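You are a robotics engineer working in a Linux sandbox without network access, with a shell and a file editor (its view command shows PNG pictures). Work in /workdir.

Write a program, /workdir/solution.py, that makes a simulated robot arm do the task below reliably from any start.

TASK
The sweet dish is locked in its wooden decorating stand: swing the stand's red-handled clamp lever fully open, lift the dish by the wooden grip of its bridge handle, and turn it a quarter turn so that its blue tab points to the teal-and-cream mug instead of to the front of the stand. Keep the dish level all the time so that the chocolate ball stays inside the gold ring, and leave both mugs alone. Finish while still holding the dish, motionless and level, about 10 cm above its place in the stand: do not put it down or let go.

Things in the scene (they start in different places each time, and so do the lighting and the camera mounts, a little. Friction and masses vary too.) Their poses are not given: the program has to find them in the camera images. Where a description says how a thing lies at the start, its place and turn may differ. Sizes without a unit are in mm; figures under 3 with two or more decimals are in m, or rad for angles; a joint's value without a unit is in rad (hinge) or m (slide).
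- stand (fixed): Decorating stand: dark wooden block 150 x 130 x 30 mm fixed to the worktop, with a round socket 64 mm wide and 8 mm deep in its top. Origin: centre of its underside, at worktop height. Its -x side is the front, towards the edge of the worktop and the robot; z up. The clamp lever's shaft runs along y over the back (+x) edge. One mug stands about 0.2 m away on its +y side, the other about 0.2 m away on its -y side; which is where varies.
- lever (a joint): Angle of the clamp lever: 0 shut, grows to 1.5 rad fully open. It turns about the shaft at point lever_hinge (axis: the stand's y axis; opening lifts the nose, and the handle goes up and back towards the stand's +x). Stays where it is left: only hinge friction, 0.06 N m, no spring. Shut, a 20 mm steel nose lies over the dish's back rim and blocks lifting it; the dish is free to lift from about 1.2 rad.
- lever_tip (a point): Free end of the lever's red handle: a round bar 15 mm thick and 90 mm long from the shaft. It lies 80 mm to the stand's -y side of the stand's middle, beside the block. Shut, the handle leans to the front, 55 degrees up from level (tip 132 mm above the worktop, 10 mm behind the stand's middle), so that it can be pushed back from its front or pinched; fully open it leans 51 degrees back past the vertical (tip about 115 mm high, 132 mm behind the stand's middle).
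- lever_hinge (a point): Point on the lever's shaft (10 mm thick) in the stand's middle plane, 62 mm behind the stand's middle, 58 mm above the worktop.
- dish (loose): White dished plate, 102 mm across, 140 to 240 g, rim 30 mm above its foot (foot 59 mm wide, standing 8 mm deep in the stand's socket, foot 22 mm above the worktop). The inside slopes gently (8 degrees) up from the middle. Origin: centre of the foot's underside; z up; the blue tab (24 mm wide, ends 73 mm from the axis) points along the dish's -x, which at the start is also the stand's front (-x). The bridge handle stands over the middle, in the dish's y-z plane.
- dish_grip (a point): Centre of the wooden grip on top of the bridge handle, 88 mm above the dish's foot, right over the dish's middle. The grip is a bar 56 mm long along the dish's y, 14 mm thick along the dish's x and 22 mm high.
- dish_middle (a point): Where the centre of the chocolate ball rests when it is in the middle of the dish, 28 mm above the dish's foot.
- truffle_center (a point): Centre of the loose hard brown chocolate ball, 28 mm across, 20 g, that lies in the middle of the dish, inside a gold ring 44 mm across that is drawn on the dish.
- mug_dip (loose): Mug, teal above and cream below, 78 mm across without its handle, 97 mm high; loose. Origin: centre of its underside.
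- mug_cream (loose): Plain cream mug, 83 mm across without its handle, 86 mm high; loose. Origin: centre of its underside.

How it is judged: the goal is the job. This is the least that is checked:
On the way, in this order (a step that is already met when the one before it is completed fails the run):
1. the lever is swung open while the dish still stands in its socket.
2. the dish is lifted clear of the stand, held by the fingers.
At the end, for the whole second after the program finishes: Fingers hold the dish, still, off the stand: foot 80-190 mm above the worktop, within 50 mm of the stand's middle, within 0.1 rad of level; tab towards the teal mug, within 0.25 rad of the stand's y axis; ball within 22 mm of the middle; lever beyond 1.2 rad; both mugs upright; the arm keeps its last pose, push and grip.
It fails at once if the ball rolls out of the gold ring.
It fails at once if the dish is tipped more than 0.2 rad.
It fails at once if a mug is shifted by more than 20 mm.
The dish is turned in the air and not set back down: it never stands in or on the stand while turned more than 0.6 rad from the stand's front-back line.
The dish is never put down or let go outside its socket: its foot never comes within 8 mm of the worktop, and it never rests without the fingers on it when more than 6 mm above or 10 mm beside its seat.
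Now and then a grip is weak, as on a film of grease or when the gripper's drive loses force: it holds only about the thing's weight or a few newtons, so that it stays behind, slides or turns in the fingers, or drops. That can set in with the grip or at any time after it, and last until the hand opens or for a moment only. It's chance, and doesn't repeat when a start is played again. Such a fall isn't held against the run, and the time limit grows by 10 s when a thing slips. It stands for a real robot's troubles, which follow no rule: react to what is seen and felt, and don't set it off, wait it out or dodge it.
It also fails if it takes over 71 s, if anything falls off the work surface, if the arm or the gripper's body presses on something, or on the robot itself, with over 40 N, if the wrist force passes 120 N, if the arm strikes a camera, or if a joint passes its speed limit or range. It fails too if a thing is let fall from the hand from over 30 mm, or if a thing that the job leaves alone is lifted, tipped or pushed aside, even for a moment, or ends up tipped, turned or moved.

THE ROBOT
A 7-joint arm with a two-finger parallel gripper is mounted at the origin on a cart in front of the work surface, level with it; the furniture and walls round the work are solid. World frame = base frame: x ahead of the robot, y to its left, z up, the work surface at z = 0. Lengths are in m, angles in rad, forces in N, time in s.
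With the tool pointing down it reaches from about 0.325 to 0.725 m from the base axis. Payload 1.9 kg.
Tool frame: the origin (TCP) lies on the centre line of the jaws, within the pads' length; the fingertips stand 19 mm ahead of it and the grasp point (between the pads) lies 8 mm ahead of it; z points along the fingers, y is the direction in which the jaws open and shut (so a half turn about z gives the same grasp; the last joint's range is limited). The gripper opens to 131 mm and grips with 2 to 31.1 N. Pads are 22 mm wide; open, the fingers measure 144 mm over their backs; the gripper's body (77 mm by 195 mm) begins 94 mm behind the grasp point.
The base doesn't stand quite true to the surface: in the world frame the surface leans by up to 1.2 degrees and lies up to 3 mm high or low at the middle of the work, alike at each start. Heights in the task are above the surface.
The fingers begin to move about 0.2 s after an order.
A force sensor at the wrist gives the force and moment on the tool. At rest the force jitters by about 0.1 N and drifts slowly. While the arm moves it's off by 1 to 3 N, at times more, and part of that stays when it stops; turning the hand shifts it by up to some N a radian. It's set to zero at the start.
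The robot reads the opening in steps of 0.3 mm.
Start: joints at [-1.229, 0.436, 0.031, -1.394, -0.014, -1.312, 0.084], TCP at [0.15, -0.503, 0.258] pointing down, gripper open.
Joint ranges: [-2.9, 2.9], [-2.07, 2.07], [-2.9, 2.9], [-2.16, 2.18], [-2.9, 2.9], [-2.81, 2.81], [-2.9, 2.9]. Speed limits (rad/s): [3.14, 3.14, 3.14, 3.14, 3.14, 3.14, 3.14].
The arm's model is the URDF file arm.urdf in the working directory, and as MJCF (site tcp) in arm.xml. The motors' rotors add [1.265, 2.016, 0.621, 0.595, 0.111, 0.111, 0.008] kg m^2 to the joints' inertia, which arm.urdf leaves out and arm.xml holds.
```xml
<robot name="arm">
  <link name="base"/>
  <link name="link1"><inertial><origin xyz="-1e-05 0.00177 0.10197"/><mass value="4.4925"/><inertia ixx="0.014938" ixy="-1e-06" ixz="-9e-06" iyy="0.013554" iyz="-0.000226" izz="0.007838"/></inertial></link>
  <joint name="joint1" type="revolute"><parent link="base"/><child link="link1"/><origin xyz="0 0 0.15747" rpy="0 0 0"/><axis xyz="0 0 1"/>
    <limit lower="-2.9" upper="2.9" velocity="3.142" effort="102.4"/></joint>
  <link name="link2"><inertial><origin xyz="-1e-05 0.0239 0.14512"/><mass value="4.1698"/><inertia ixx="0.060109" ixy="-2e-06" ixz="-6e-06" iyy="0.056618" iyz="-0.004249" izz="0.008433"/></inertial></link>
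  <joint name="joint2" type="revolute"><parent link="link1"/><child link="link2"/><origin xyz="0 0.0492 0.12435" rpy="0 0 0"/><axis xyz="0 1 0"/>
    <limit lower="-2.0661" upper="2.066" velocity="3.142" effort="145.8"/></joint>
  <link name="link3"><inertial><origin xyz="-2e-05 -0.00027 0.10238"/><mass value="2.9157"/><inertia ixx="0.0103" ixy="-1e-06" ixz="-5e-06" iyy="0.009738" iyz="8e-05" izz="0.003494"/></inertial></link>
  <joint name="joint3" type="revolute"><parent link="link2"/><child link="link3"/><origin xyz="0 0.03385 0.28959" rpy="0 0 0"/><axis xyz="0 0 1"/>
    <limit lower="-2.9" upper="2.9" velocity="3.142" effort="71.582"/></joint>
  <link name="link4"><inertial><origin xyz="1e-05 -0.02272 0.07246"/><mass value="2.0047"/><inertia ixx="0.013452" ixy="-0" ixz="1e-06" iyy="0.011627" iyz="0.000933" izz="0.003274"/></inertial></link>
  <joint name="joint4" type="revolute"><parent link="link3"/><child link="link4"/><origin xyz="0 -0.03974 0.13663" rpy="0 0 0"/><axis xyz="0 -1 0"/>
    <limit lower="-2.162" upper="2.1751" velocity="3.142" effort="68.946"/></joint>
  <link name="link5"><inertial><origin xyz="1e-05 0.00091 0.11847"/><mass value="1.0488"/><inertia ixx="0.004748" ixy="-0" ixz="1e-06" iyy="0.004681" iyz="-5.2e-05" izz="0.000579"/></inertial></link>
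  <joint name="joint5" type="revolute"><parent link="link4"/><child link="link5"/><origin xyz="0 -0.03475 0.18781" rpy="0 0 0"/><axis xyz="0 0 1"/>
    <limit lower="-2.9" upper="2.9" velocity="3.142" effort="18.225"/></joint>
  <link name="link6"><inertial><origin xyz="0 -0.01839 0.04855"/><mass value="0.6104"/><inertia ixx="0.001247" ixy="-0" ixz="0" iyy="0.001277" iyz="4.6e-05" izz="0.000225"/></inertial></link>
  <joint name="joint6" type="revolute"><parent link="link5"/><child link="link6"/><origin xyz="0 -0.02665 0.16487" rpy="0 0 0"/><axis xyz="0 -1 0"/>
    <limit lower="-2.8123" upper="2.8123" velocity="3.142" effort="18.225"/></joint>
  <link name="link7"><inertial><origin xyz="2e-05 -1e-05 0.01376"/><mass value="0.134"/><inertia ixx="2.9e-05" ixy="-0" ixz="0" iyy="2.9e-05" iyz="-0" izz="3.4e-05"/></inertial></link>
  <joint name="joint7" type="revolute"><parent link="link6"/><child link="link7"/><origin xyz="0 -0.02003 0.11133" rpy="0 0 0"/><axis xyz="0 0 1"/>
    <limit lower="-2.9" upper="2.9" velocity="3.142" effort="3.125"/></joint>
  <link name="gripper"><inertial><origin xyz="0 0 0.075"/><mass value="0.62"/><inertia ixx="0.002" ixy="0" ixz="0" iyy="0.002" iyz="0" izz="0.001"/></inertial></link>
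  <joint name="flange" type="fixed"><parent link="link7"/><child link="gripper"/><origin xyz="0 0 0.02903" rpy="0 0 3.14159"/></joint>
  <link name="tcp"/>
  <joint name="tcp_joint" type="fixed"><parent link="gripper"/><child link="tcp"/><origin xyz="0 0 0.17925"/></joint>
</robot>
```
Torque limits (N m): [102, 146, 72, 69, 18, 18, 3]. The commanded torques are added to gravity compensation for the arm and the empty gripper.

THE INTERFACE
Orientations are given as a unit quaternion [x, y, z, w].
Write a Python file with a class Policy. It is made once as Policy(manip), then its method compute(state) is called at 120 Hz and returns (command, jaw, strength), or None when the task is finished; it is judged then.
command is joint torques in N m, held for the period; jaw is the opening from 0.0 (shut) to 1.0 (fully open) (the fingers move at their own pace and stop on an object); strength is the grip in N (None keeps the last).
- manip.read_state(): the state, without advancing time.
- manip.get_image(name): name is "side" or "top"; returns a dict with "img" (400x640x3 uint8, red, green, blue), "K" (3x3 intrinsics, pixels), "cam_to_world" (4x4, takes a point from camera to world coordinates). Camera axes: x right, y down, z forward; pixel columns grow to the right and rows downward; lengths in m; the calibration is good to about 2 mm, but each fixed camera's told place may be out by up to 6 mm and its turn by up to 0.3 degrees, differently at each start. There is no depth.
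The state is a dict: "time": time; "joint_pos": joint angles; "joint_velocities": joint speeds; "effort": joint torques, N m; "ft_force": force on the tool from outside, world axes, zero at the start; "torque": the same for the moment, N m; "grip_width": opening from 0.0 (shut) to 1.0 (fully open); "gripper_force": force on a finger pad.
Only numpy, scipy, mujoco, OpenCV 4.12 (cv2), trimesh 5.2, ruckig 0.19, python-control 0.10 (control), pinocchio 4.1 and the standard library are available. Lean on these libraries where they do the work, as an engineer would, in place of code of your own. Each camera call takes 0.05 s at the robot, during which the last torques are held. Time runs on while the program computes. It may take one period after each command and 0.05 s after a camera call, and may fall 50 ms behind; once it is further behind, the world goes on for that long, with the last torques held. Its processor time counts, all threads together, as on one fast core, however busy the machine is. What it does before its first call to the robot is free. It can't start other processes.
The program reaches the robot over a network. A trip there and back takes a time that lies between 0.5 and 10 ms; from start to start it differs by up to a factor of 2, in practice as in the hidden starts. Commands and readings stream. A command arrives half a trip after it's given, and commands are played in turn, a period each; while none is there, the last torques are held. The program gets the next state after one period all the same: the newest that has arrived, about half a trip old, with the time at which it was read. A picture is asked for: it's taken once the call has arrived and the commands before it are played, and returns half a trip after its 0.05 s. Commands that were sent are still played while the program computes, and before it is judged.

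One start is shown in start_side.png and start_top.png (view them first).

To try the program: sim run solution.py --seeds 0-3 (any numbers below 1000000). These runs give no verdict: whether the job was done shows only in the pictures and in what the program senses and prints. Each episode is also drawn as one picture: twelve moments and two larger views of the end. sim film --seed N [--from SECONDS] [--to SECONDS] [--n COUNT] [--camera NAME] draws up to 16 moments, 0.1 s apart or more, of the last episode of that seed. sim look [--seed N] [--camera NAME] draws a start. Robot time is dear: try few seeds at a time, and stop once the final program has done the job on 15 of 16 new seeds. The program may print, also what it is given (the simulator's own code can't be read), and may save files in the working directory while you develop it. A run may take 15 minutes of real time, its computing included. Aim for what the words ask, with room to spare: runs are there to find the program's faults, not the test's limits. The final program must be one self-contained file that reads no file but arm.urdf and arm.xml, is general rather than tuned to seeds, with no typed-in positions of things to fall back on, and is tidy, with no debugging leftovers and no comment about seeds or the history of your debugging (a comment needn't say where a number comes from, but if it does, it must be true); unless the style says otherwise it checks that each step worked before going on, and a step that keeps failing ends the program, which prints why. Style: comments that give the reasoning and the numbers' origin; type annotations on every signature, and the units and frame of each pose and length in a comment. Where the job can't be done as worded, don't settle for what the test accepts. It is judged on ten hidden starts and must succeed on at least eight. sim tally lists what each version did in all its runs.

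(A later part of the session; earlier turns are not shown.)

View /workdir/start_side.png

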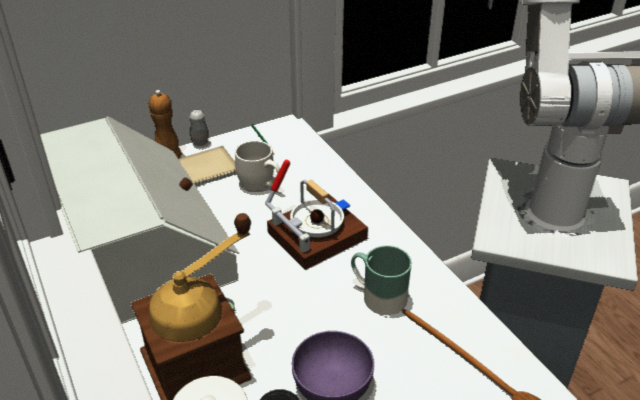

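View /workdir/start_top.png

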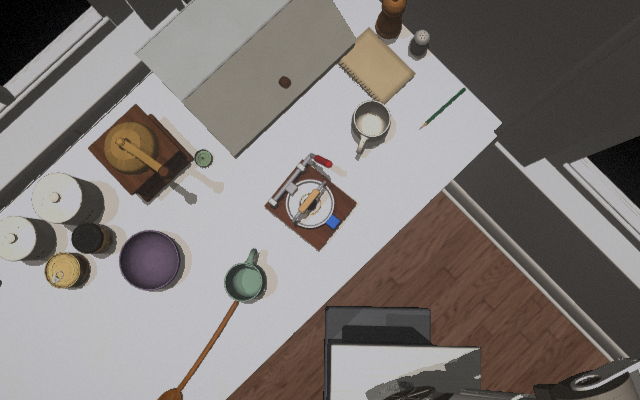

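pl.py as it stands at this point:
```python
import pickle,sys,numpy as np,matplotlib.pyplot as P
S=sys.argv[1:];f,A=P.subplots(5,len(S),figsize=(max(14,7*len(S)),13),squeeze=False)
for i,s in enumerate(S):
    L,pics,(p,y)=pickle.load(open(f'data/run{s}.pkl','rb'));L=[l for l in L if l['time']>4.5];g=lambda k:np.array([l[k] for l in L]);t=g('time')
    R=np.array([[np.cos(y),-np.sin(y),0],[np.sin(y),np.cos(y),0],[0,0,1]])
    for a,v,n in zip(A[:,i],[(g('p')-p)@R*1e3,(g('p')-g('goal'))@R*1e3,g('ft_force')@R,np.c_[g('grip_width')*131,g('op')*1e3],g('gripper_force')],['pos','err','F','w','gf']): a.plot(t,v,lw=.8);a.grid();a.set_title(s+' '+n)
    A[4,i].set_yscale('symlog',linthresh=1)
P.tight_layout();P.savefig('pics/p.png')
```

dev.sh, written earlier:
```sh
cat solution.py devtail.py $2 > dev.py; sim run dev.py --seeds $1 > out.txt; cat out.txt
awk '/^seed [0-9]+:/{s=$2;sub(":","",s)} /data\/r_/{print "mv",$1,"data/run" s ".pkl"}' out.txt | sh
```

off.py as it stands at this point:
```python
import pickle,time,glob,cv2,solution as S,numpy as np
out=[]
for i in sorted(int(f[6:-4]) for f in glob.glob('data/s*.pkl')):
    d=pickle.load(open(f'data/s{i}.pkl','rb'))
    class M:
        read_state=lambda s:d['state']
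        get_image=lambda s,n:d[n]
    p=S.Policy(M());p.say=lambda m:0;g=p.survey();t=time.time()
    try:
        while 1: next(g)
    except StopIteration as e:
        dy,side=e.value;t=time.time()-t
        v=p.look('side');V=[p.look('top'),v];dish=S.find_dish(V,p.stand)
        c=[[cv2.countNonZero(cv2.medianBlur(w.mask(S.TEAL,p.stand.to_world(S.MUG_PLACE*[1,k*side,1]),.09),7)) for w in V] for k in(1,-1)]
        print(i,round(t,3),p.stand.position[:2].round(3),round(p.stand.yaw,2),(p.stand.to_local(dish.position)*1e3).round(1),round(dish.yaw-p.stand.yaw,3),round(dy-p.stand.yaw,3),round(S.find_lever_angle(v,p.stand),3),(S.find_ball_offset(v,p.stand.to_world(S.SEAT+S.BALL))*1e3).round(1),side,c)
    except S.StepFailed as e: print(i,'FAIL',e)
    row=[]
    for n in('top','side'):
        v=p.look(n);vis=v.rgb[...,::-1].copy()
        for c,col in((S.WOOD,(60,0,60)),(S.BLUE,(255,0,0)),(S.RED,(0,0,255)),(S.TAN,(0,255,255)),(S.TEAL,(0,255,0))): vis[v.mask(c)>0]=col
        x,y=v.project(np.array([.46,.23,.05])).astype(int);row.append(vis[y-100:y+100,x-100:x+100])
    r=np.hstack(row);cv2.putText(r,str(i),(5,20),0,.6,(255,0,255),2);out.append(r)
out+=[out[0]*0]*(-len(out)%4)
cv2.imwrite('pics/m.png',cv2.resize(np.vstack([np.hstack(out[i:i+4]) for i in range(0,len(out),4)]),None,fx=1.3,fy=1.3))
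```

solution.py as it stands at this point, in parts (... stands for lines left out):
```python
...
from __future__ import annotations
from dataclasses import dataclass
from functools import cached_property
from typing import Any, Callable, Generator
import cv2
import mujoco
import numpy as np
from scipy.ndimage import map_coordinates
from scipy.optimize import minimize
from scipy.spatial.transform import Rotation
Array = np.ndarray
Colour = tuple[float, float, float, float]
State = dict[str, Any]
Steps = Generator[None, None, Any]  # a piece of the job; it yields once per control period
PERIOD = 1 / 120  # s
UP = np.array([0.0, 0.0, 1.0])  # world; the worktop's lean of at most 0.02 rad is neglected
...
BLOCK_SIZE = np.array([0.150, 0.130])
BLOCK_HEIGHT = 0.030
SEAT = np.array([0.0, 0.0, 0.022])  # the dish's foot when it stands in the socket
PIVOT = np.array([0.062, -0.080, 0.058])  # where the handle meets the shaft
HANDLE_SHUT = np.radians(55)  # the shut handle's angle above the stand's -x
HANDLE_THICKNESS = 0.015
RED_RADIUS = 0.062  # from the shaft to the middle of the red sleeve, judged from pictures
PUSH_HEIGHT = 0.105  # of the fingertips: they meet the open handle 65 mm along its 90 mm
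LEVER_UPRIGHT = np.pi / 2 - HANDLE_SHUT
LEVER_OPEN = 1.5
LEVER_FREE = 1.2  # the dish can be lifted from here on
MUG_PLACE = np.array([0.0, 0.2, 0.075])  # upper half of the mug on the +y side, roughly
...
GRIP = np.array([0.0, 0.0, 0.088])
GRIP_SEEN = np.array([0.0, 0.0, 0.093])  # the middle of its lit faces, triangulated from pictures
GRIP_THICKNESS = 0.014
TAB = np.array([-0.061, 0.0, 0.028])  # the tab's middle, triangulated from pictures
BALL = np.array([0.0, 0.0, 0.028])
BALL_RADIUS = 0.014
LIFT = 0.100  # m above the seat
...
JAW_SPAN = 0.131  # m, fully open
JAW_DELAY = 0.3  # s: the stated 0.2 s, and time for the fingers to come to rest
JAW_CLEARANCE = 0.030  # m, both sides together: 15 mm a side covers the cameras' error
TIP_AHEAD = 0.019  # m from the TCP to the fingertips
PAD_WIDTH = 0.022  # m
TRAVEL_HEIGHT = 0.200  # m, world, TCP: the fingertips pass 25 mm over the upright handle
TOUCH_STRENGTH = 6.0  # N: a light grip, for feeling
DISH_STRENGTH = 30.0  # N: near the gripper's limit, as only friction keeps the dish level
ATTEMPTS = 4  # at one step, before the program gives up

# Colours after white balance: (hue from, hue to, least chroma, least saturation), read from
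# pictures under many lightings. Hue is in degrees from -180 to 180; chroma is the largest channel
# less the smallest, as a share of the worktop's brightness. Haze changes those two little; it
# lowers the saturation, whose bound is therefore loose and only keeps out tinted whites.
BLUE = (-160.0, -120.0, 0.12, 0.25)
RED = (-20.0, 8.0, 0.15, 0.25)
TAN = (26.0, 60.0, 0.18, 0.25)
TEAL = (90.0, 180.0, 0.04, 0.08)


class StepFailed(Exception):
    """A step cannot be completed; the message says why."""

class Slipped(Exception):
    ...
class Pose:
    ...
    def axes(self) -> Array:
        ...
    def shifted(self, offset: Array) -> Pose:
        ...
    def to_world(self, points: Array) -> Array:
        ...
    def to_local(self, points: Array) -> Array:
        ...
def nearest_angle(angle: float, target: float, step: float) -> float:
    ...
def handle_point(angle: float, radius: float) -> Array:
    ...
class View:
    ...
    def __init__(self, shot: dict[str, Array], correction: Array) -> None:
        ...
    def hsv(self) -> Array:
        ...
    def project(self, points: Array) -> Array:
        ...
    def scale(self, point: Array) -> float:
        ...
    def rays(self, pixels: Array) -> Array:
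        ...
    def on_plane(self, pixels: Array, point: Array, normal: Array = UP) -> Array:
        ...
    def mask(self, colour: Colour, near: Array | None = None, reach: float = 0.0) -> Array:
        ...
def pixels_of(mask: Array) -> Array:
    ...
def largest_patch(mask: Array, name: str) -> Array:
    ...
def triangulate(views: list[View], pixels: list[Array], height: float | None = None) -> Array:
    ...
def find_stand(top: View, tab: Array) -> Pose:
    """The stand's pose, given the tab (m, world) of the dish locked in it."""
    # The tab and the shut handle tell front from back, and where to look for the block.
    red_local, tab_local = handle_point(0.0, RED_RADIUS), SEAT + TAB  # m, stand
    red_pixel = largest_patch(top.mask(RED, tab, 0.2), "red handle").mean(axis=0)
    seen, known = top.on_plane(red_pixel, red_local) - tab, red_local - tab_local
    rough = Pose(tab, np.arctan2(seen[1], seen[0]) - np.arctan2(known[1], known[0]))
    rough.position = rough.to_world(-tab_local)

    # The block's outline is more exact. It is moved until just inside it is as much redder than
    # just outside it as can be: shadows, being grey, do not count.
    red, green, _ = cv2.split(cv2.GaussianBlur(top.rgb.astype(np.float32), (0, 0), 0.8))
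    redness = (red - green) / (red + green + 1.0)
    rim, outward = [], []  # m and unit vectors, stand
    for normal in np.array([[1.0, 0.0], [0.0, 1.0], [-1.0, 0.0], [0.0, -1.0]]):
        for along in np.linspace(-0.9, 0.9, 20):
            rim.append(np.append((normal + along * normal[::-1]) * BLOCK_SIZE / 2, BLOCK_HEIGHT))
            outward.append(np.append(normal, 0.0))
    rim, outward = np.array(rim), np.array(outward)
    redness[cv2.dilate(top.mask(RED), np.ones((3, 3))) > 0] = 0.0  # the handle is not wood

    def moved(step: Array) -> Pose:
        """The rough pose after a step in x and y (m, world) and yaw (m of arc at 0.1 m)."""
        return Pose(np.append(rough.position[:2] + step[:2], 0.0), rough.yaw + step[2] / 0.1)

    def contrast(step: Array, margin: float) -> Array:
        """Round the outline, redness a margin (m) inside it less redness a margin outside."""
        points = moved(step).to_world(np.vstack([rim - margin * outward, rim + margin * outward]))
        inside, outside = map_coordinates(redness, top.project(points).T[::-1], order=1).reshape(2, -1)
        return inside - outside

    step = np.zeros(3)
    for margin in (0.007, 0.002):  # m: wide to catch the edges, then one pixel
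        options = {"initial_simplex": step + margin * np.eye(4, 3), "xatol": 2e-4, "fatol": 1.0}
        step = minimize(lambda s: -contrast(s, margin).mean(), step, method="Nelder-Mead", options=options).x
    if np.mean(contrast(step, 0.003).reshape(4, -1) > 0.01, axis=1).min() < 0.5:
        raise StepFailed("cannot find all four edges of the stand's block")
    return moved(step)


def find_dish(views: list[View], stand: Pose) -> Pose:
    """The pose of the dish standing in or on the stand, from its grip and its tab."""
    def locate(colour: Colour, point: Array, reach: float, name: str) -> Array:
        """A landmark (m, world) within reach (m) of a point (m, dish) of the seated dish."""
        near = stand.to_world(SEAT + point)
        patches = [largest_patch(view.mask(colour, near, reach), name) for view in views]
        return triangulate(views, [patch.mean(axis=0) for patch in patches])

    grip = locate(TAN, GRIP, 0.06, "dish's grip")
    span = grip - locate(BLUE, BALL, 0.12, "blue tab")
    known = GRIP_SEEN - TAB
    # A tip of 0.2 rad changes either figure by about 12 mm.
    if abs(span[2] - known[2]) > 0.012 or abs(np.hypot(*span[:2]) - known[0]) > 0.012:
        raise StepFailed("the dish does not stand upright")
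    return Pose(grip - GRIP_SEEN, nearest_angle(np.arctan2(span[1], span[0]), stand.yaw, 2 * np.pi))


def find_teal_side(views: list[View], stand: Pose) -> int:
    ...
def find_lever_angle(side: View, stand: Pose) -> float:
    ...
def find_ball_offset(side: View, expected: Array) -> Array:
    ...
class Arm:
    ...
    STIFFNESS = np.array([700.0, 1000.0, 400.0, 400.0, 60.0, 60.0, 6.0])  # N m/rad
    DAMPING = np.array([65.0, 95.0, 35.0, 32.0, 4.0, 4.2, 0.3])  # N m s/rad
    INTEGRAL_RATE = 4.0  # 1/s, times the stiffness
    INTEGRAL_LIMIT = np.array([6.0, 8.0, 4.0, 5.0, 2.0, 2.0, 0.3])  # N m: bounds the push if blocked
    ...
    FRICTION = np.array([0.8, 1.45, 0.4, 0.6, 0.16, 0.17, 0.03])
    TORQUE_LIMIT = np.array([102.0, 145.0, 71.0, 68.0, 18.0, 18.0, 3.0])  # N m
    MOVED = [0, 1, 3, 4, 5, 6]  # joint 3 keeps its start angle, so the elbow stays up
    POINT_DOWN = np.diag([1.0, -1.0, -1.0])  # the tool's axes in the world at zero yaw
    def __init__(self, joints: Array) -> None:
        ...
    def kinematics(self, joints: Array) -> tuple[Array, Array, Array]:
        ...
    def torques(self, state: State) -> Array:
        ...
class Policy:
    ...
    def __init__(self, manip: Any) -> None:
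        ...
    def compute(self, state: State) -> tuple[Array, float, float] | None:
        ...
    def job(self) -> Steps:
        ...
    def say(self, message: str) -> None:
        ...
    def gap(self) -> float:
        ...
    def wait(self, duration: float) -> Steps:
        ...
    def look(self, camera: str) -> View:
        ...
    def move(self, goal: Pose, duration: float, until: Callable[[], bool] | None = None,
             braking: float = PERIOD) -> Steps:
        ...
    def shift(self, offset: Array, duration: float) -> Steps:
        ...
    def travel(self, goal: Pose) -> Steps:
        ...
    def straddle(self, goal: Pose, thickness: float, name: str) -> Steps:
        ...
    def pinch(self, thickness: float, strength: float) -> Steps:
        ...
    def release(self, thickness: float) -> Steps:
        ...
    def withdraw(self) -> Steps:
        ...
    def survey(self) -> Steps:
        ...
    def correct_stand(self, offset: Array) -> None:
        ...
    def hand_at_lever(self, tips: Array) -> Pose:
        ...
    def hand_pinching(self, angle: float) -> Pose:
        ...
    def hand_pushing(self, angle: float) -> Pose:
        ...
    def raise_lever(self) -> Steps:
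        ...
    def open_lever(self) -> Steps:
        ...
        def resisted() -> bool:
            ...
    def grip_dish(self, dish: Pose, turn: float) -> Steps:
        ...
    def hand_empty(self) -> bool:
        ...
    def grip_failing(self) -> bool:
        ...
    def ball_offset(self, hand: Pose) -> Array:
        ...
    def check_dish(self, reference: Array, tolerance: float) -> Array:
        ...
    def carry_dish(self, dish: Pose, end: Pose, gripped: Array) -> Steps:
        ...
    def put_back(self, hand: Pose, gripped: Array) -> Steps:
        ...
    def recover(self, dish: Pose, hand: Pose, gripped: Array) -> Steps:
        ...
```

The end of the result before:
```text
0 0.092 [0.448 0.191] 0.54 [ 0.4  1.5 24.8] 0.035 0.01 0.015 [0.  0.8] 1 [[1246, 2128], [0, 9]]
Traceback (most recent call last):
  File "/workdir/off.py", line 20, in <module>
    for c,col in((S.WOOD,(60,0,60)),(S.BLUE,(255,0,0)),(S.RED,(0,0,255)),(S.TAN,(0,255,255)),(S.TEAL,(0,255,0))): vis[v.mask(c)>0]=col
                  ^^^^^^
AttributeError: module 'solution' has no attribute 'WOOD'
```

```bash
cd /workdir; sed -i 's/(S.WOOD,(60,0,60)),//; s/^        x,y=v.project/        cv2.polylines(vis,[(v.project(p.stand.to_world(np.array([[.075,.065,.03],[-.075,.065,.03],[-.075,-.065,.03],[.075,-.065,.03]])))*16).astype("i4")],True,(255,255,0),1,16,4)\n&/' off.py; python3 off.py
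```

View /workdir/pics/m.png

```text
0 0.107 [0.448 0.191] 0.54 [ 0.4  1.5 24.8] 0.035 0.01 0.015 [0.  0.8] 1 [[1246, 2128], [0, 9]]
1 0.097 [0.427 0.182] 1.01 [-1.  -1.5 17.6] -0.029 -0.005 0.106 [-0.8  0.4] -1 [[1159, 1245], [0, 0]]
2 0.104 [0.448 0.202] 0.58 [-0.3  0.6 23.4] -0.058 -0.068 0.052 [-0.4 -0.8] -1 [[1131, 1021], [0, 0]]
3 0.104 [0.461 0.248] 0.83 [-1.2 -0.5 23.8] -0.052 -0.044 0.04 [-1.1  0.4] 1 [[1205, 2198], [0, 0]]
4 0.101 [0.446 0.218] 0.57 [-0.2 -0.5 24.2] -0.044 -0.036 0.088 [0.4 0.4] 1 [[1134, 1869], [0, 10]]
5 0.092 [0.438 0.268] 0.68 [-1.2 -0.5 25.3] -0.055 -0.047 0.093 [ 0.7 -0.4] -1 [[970, 983], [0, 0]]
6 0.105 [0.471 0.216] 0.73 [ 1.  -0.1 22.1] -0.024 -0.023 0.114 [-1.9  0. ] -1 [[676, 1071], [0, 0]]
7 0.09 [0.497 0.241] 0.65 [-1.1  1.  25.2] 0.041 0.024 0.05 [1.1 0.8] -1 [[1109, 939], [0, 0]]
10 0.087 [0.465 0.217] 0.61 [-1.  -1.8 25.4] 0.032 0.061 0.051 [-0.4 -0.8] -1 [[1100, 860], [0, 0]]
17 0.105 [0.466 0.21 ] 0.72 [ -2.3 -17.5  10.9] -0.266 0.021 0.047 [-0.4 -0.4] 1 [[712, 2150], [0, 0]]
20 0.091 [0.474 0.243] 0.8 [-0.7 -1.  20.5] 0.06 0.076 0.087 [-1.1 -0.4] 1 [[1226, 2130], [0, 15]]
22 0.069 [0.466 0.176] 0.86 [-1.8 -4.  20.3] -0.038 0.027 0.081 [-0.4  1.2] -1 [[1084, 1012], [0, 0]]
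23 0.076 [0.434 0.137] 0.59 [ 0.7  0.7 20.5] -0.034 -0.046 0.028 [-0.8  0.8] -1 [[1208, 918], [0, 0]]
25 0.085 [0.466 0.171] 0.72 [ 0.4 -2.1 21.3] 0.023 0.057 0.1 [-1.2 -0.8] -1 [[45, 950], [0, 0]]
33 FAIL cannot find all four edges of the stand's block
Traceback (most recent call last):
  File "/workdir/off.py", line 21, in <module>
    cv2.polylines(vis,[(v.project(p.stand.to_world(np.array([[.075,.065,.03],[-.075,.065,.03],[-.075,-.065,.03],[.075,-.065,.03]])))*16).astype("i4")],True,(255,255,0),1,16,4)
                                  ^^^^^^^
AttributeError: 'Policy' object has no attribute 'stand'. Did you mean: 'state'?
```

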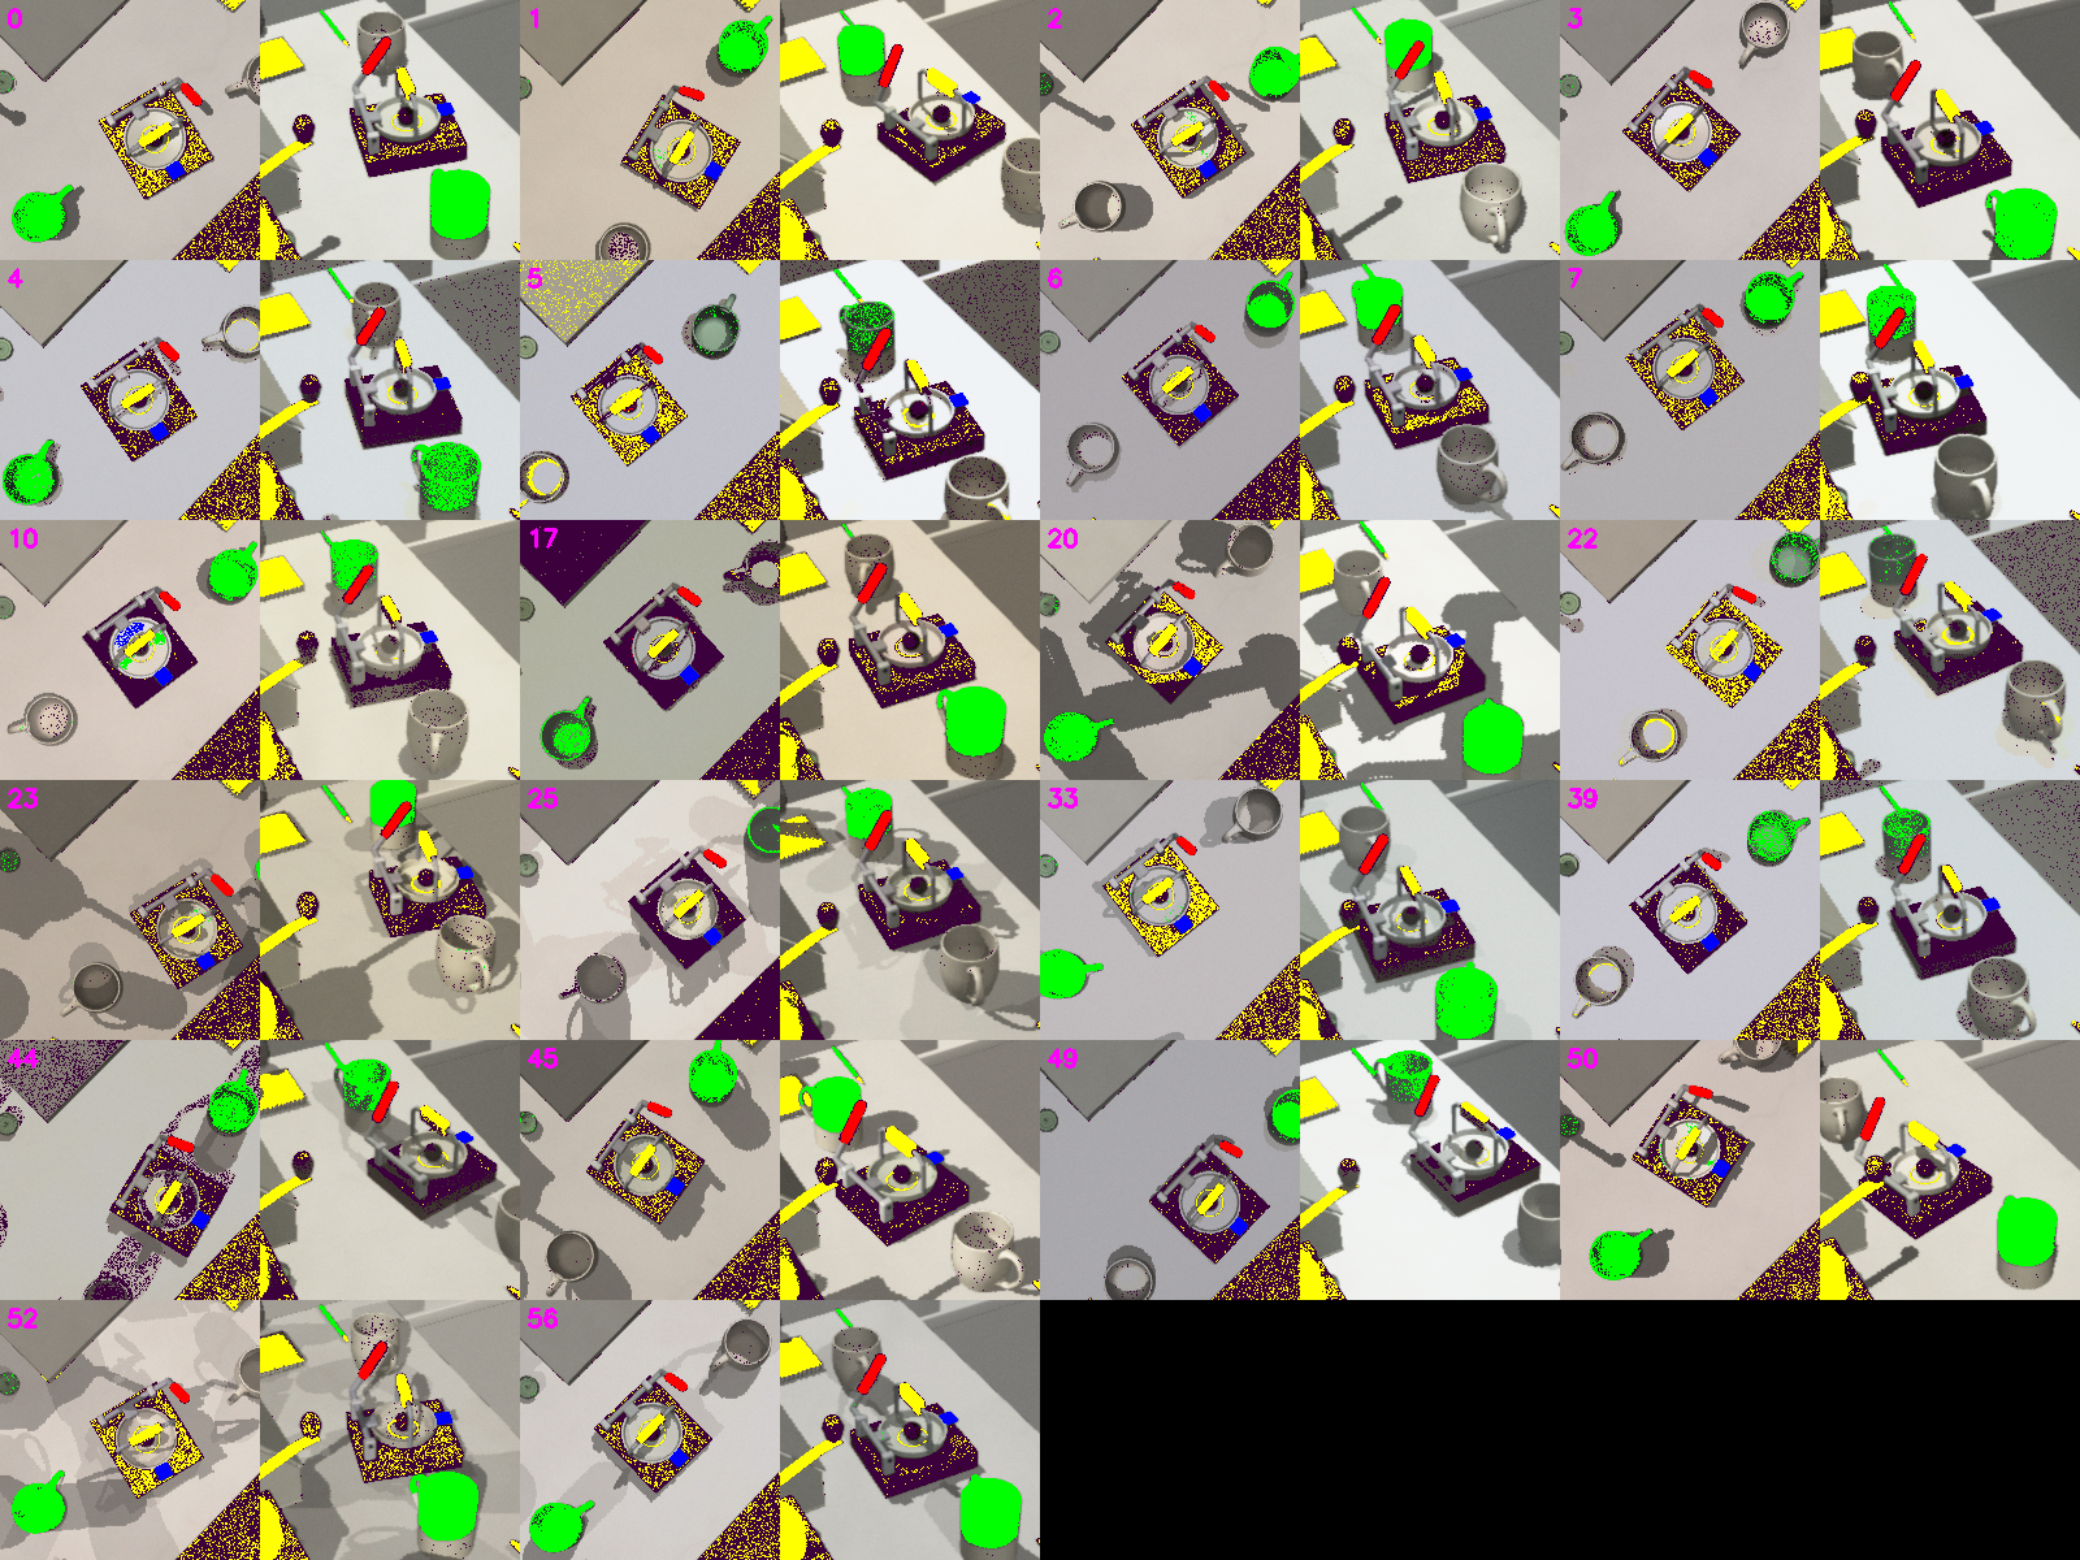

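```bash
cd /workdir; cat ed.py - > e2.py <<'E'
span("    if np.mean(contrast(step, 0.003)","    return moved",'''    if np.mean(contrast(step, 0.003) > 0.02) < 0.55:  # the shaft and the tab hide up to 30 % of it
        raise StepFailed("cannot find the outline of the stand's block")
''')
rep("TAN = (26.0","TAN = (22.0")
rep("locate(TAN, GRIP, 0.06","locate(TAN, GRIP, 0.05")
open('solution.py','w').write(s)
E
python3 e2.py; python3 off.py | tail -14 && sh dev.sh 10,44,50,22 && python3 pl.py 10 44 50
```

View /workdir/pics/m.png

View /workdir/pics/p.png

```text
10 0.078 [0.465 0.217] 0.61 [-1.  -1.8 25.4] 0.032 0.061 0.051 [-0.4 -0.8] -1 [[1100, 860], [0, 0]]
17 0.088 [0.466 0.21 ] 0.72 [-0.5 -1.2 22.2] 0.001 0.021 0.047 [-0.4 -0.4] 1 [[712, 2150], [0, 0]]
20 0.095 [0.474 0.243] 0.8 [-0.7 -1.  20.5] 0.06 0.076 0.087 [-1.1 -0.4] 1 [[1226, 2130], [0, 15]]
22 0.089 [0.466 0.176] 0.86 [-1.8 -4.  20.3] -0.038 0.027 0.081 [-0.4  1.2] -1 [[1084, 1012], [0, 0]]
23 0.103 [0.434 0.137] 0.59 [ 0.7  0.7 20.5] -0.034 -0.046 0.028 [-0.8  0.8] -1 [[1208, 918], [0, 0]]
25 0.093 [0.466 0.171] 0.72 [ 0.3 -1.8 21.1] 0.028 0.057 0.1 [-1.2 -0.8] -1 [[45, 950], [0, 0]]
33 0.101 [0.485 0.249] 0.66 [-0.5 -0.8 24.5] -0.003 0.011 0.061 [0.4 0.4] 1 [[1280, 2141], [0, 0]]
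39 0.088 [0.458 0.236] 0.69 [-0.5  1.1 25.2] -0.023 -0.041 0.117 [-0.8  0.8] -1 [[1168, 600], [0, 0]]
44 0.097 [0.414 0.169] 1.02 [-1.4  0.2 24. ] -0.027 -0.029 0.073 [-0.8  0.8] -1 [[983, 839], [0, 0]]
45 0.1 [0.471 0.24 ] 0.93 [ 0.9 -0.4 20.3] 0.01 0.016 0.074 [-0.8 -0.4] -1 [[1148, 1285], [0, 0]]
49 0.096 [0.41  0.167] 0.84 [-1.5 -1.2 25.4] 0.06 0.078 0.116 [-1.2  0. ] -1 [[749, 588], [0, 0]]
50 0.087 [0.498 0.234] 1.02 [ 0.5 -0.2 19.3] -0.006 -0.002 0.093 [ 0.8 -0.8] 1 [[1133, 2061], [0, 0]]
52 0.083 [0.447 0.204] 0.54 [ 0.7  0.9 22.4] -0.056 -0.072 0.102 [-2.8 -0.8] 1 [[1283, 2203], [0, 12]]
56 0.09 [0.458 0.228] 0.73 [ 0.5  0.2 19.7] 0.042 0.039 0.049 [-1.2  0.8] 1 [[1220, 2165], [0, 0]]
seed 10: ran (35.33 s, 0.08 s of it while the program computed)
  peaks (forces smoothed over 0.04 s; joint_speed as a share of its limit): {'wrist_N': 6.2, 'joint_speed': 0.51}
  printed:
    [  0.1 s] stand at [0.465 0.217] m, yaw 0.61 rad; teal mug on its -y side
    [ 18.9 s] lever open, seen at 1.48 rad
    [ 28.1 s] dish gripped, 13.8 mm between the pads
    [ 28.1 s]    ball [-0.8 -0.8]
    [ 28.9 s]    ball [-0.4 -0.8]
    [ 31.0 s]    ball [-0.7 -1.1]
    [ 33.4 s]    ball [-0.7 -0.7]
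    [ 33.9 s]    ball [-0.4 -0.7]
    [ 33.9 s] done: holding the dish with its tab to the teal mug
    data/r_2294_4638.pkl Pose(position=array([0.46381293, 0.21103546, 0.        ]), yaw=np.float64(0.6085392023069527))
seed 44: ran (34.0 s)
  peaks (forces smoothed over 0.04 s; joint_speed as a share of its limit): {'wrist_N': 5.96, 'joint_speed': 0.5}
  printed:
    [  0.1 s] stand at [0.415 0.169] m, yaw 1.02 rad; teal mug on its -y side
    [ 18.8 s] lever open, seen at 1.46 rad
    [ 26.8 s] dish gripped, 13.8 mm between the pads
    [ 26.8 s]    ball [-0.4  1.2]
    [ 27.7 s]    ball [-0.4  1.2]
    [ 29.7 s]    ball [0. 3.]
    [ 32.2 s]    ball [0.4 2.6]
    [ 32.6 s]    ball [0.4 2.6]
    [ 32.6 s] done: holding the dish with its tab to the teal mug
    data/r_2298_4106.pkl Pose(position=array([0.41064602, 0.17155924, 0.        ]), yaw=np.float64(1.0162371025130432))
seed 50: ran (36.93 s, 0.08 s of it while the program computed)
  peaks (forces smoothed over 0.04 s; joint_speed as a share of its limit): {'wrist_N': 6.06, 'joint_speed': 0.46}
  printed:
    [  0.1 s] stand at [0.497 0.235] m, yaw 1.03 rad; teal mug on its +y side
    [ 19.3 s] lever open, seen at 1.46 rad
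    [ 29.7 s] dish gripped, 13.8 mm between the pads
    [ 29.7 s]    ball [ 1.1 -3.1]
    [ 30.5 s]    ball [ 1.5 -2.7]
    [ 32.6 s]    ball [ 1.8 -2.9]
    [ 35.0 s]    ball [ 1.5 -3.3]
    [ 35.5 s]    ball [ 1.5 -3.3]
    [ 35.5 s] done: holding the dish with its tab to the teal mug
    data/r_2297_5013.pkl Pose(position=array([0.50131321, 0.23184618, 0.        ]), yaw=np.float64(1.0275647334680331))
seed 22: ran (34.14 s, 0.07 s of it while the program computed)
  peaks (forces smoothed over 0.04 s; joint_speed as a share of its limit): {'wrist_N': 5.76, 'joint_speed': 0.5}
  printed:
    [  0.1 s] stand at [0.466 0.176] m, yaw 0.86 rad; teal mug on its -y side
    [ 17.7 s] lever open, seen at 1.47 rad
    [ 26.9 s] dish gripped, 13.8 mm between the pads
    [ 26.9 s]    ball [0.  0.4]
    [ 27.8 s]    ball [0.4 0.4]
    [ 29.8 s]    ball [0.4 0.4]
    [ 32.3 s]    ball [ 1.1 -0.7]
    [ 32.7 s]    ball [ 1.1 -0.7]
    [ 32.7 s] done: holding the dish with its tab to the teal mug
    data/r_2299_4670.pkl Pose(position=array([0.46703074, 0.17785663, 0.        ]), yaw=np.float64(0.8559155503513038))
seed 10 drawn, picture: /workdir/pics/film_40_10.png
seed 22 drawn, picture: /workdir/pics/film_40_22.png
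seed 44 drawn, picture: /workdir/pics/film_40_44.png
seed 50 drawn, picture: /workdir/pics/film_40_50.png
4 run
```

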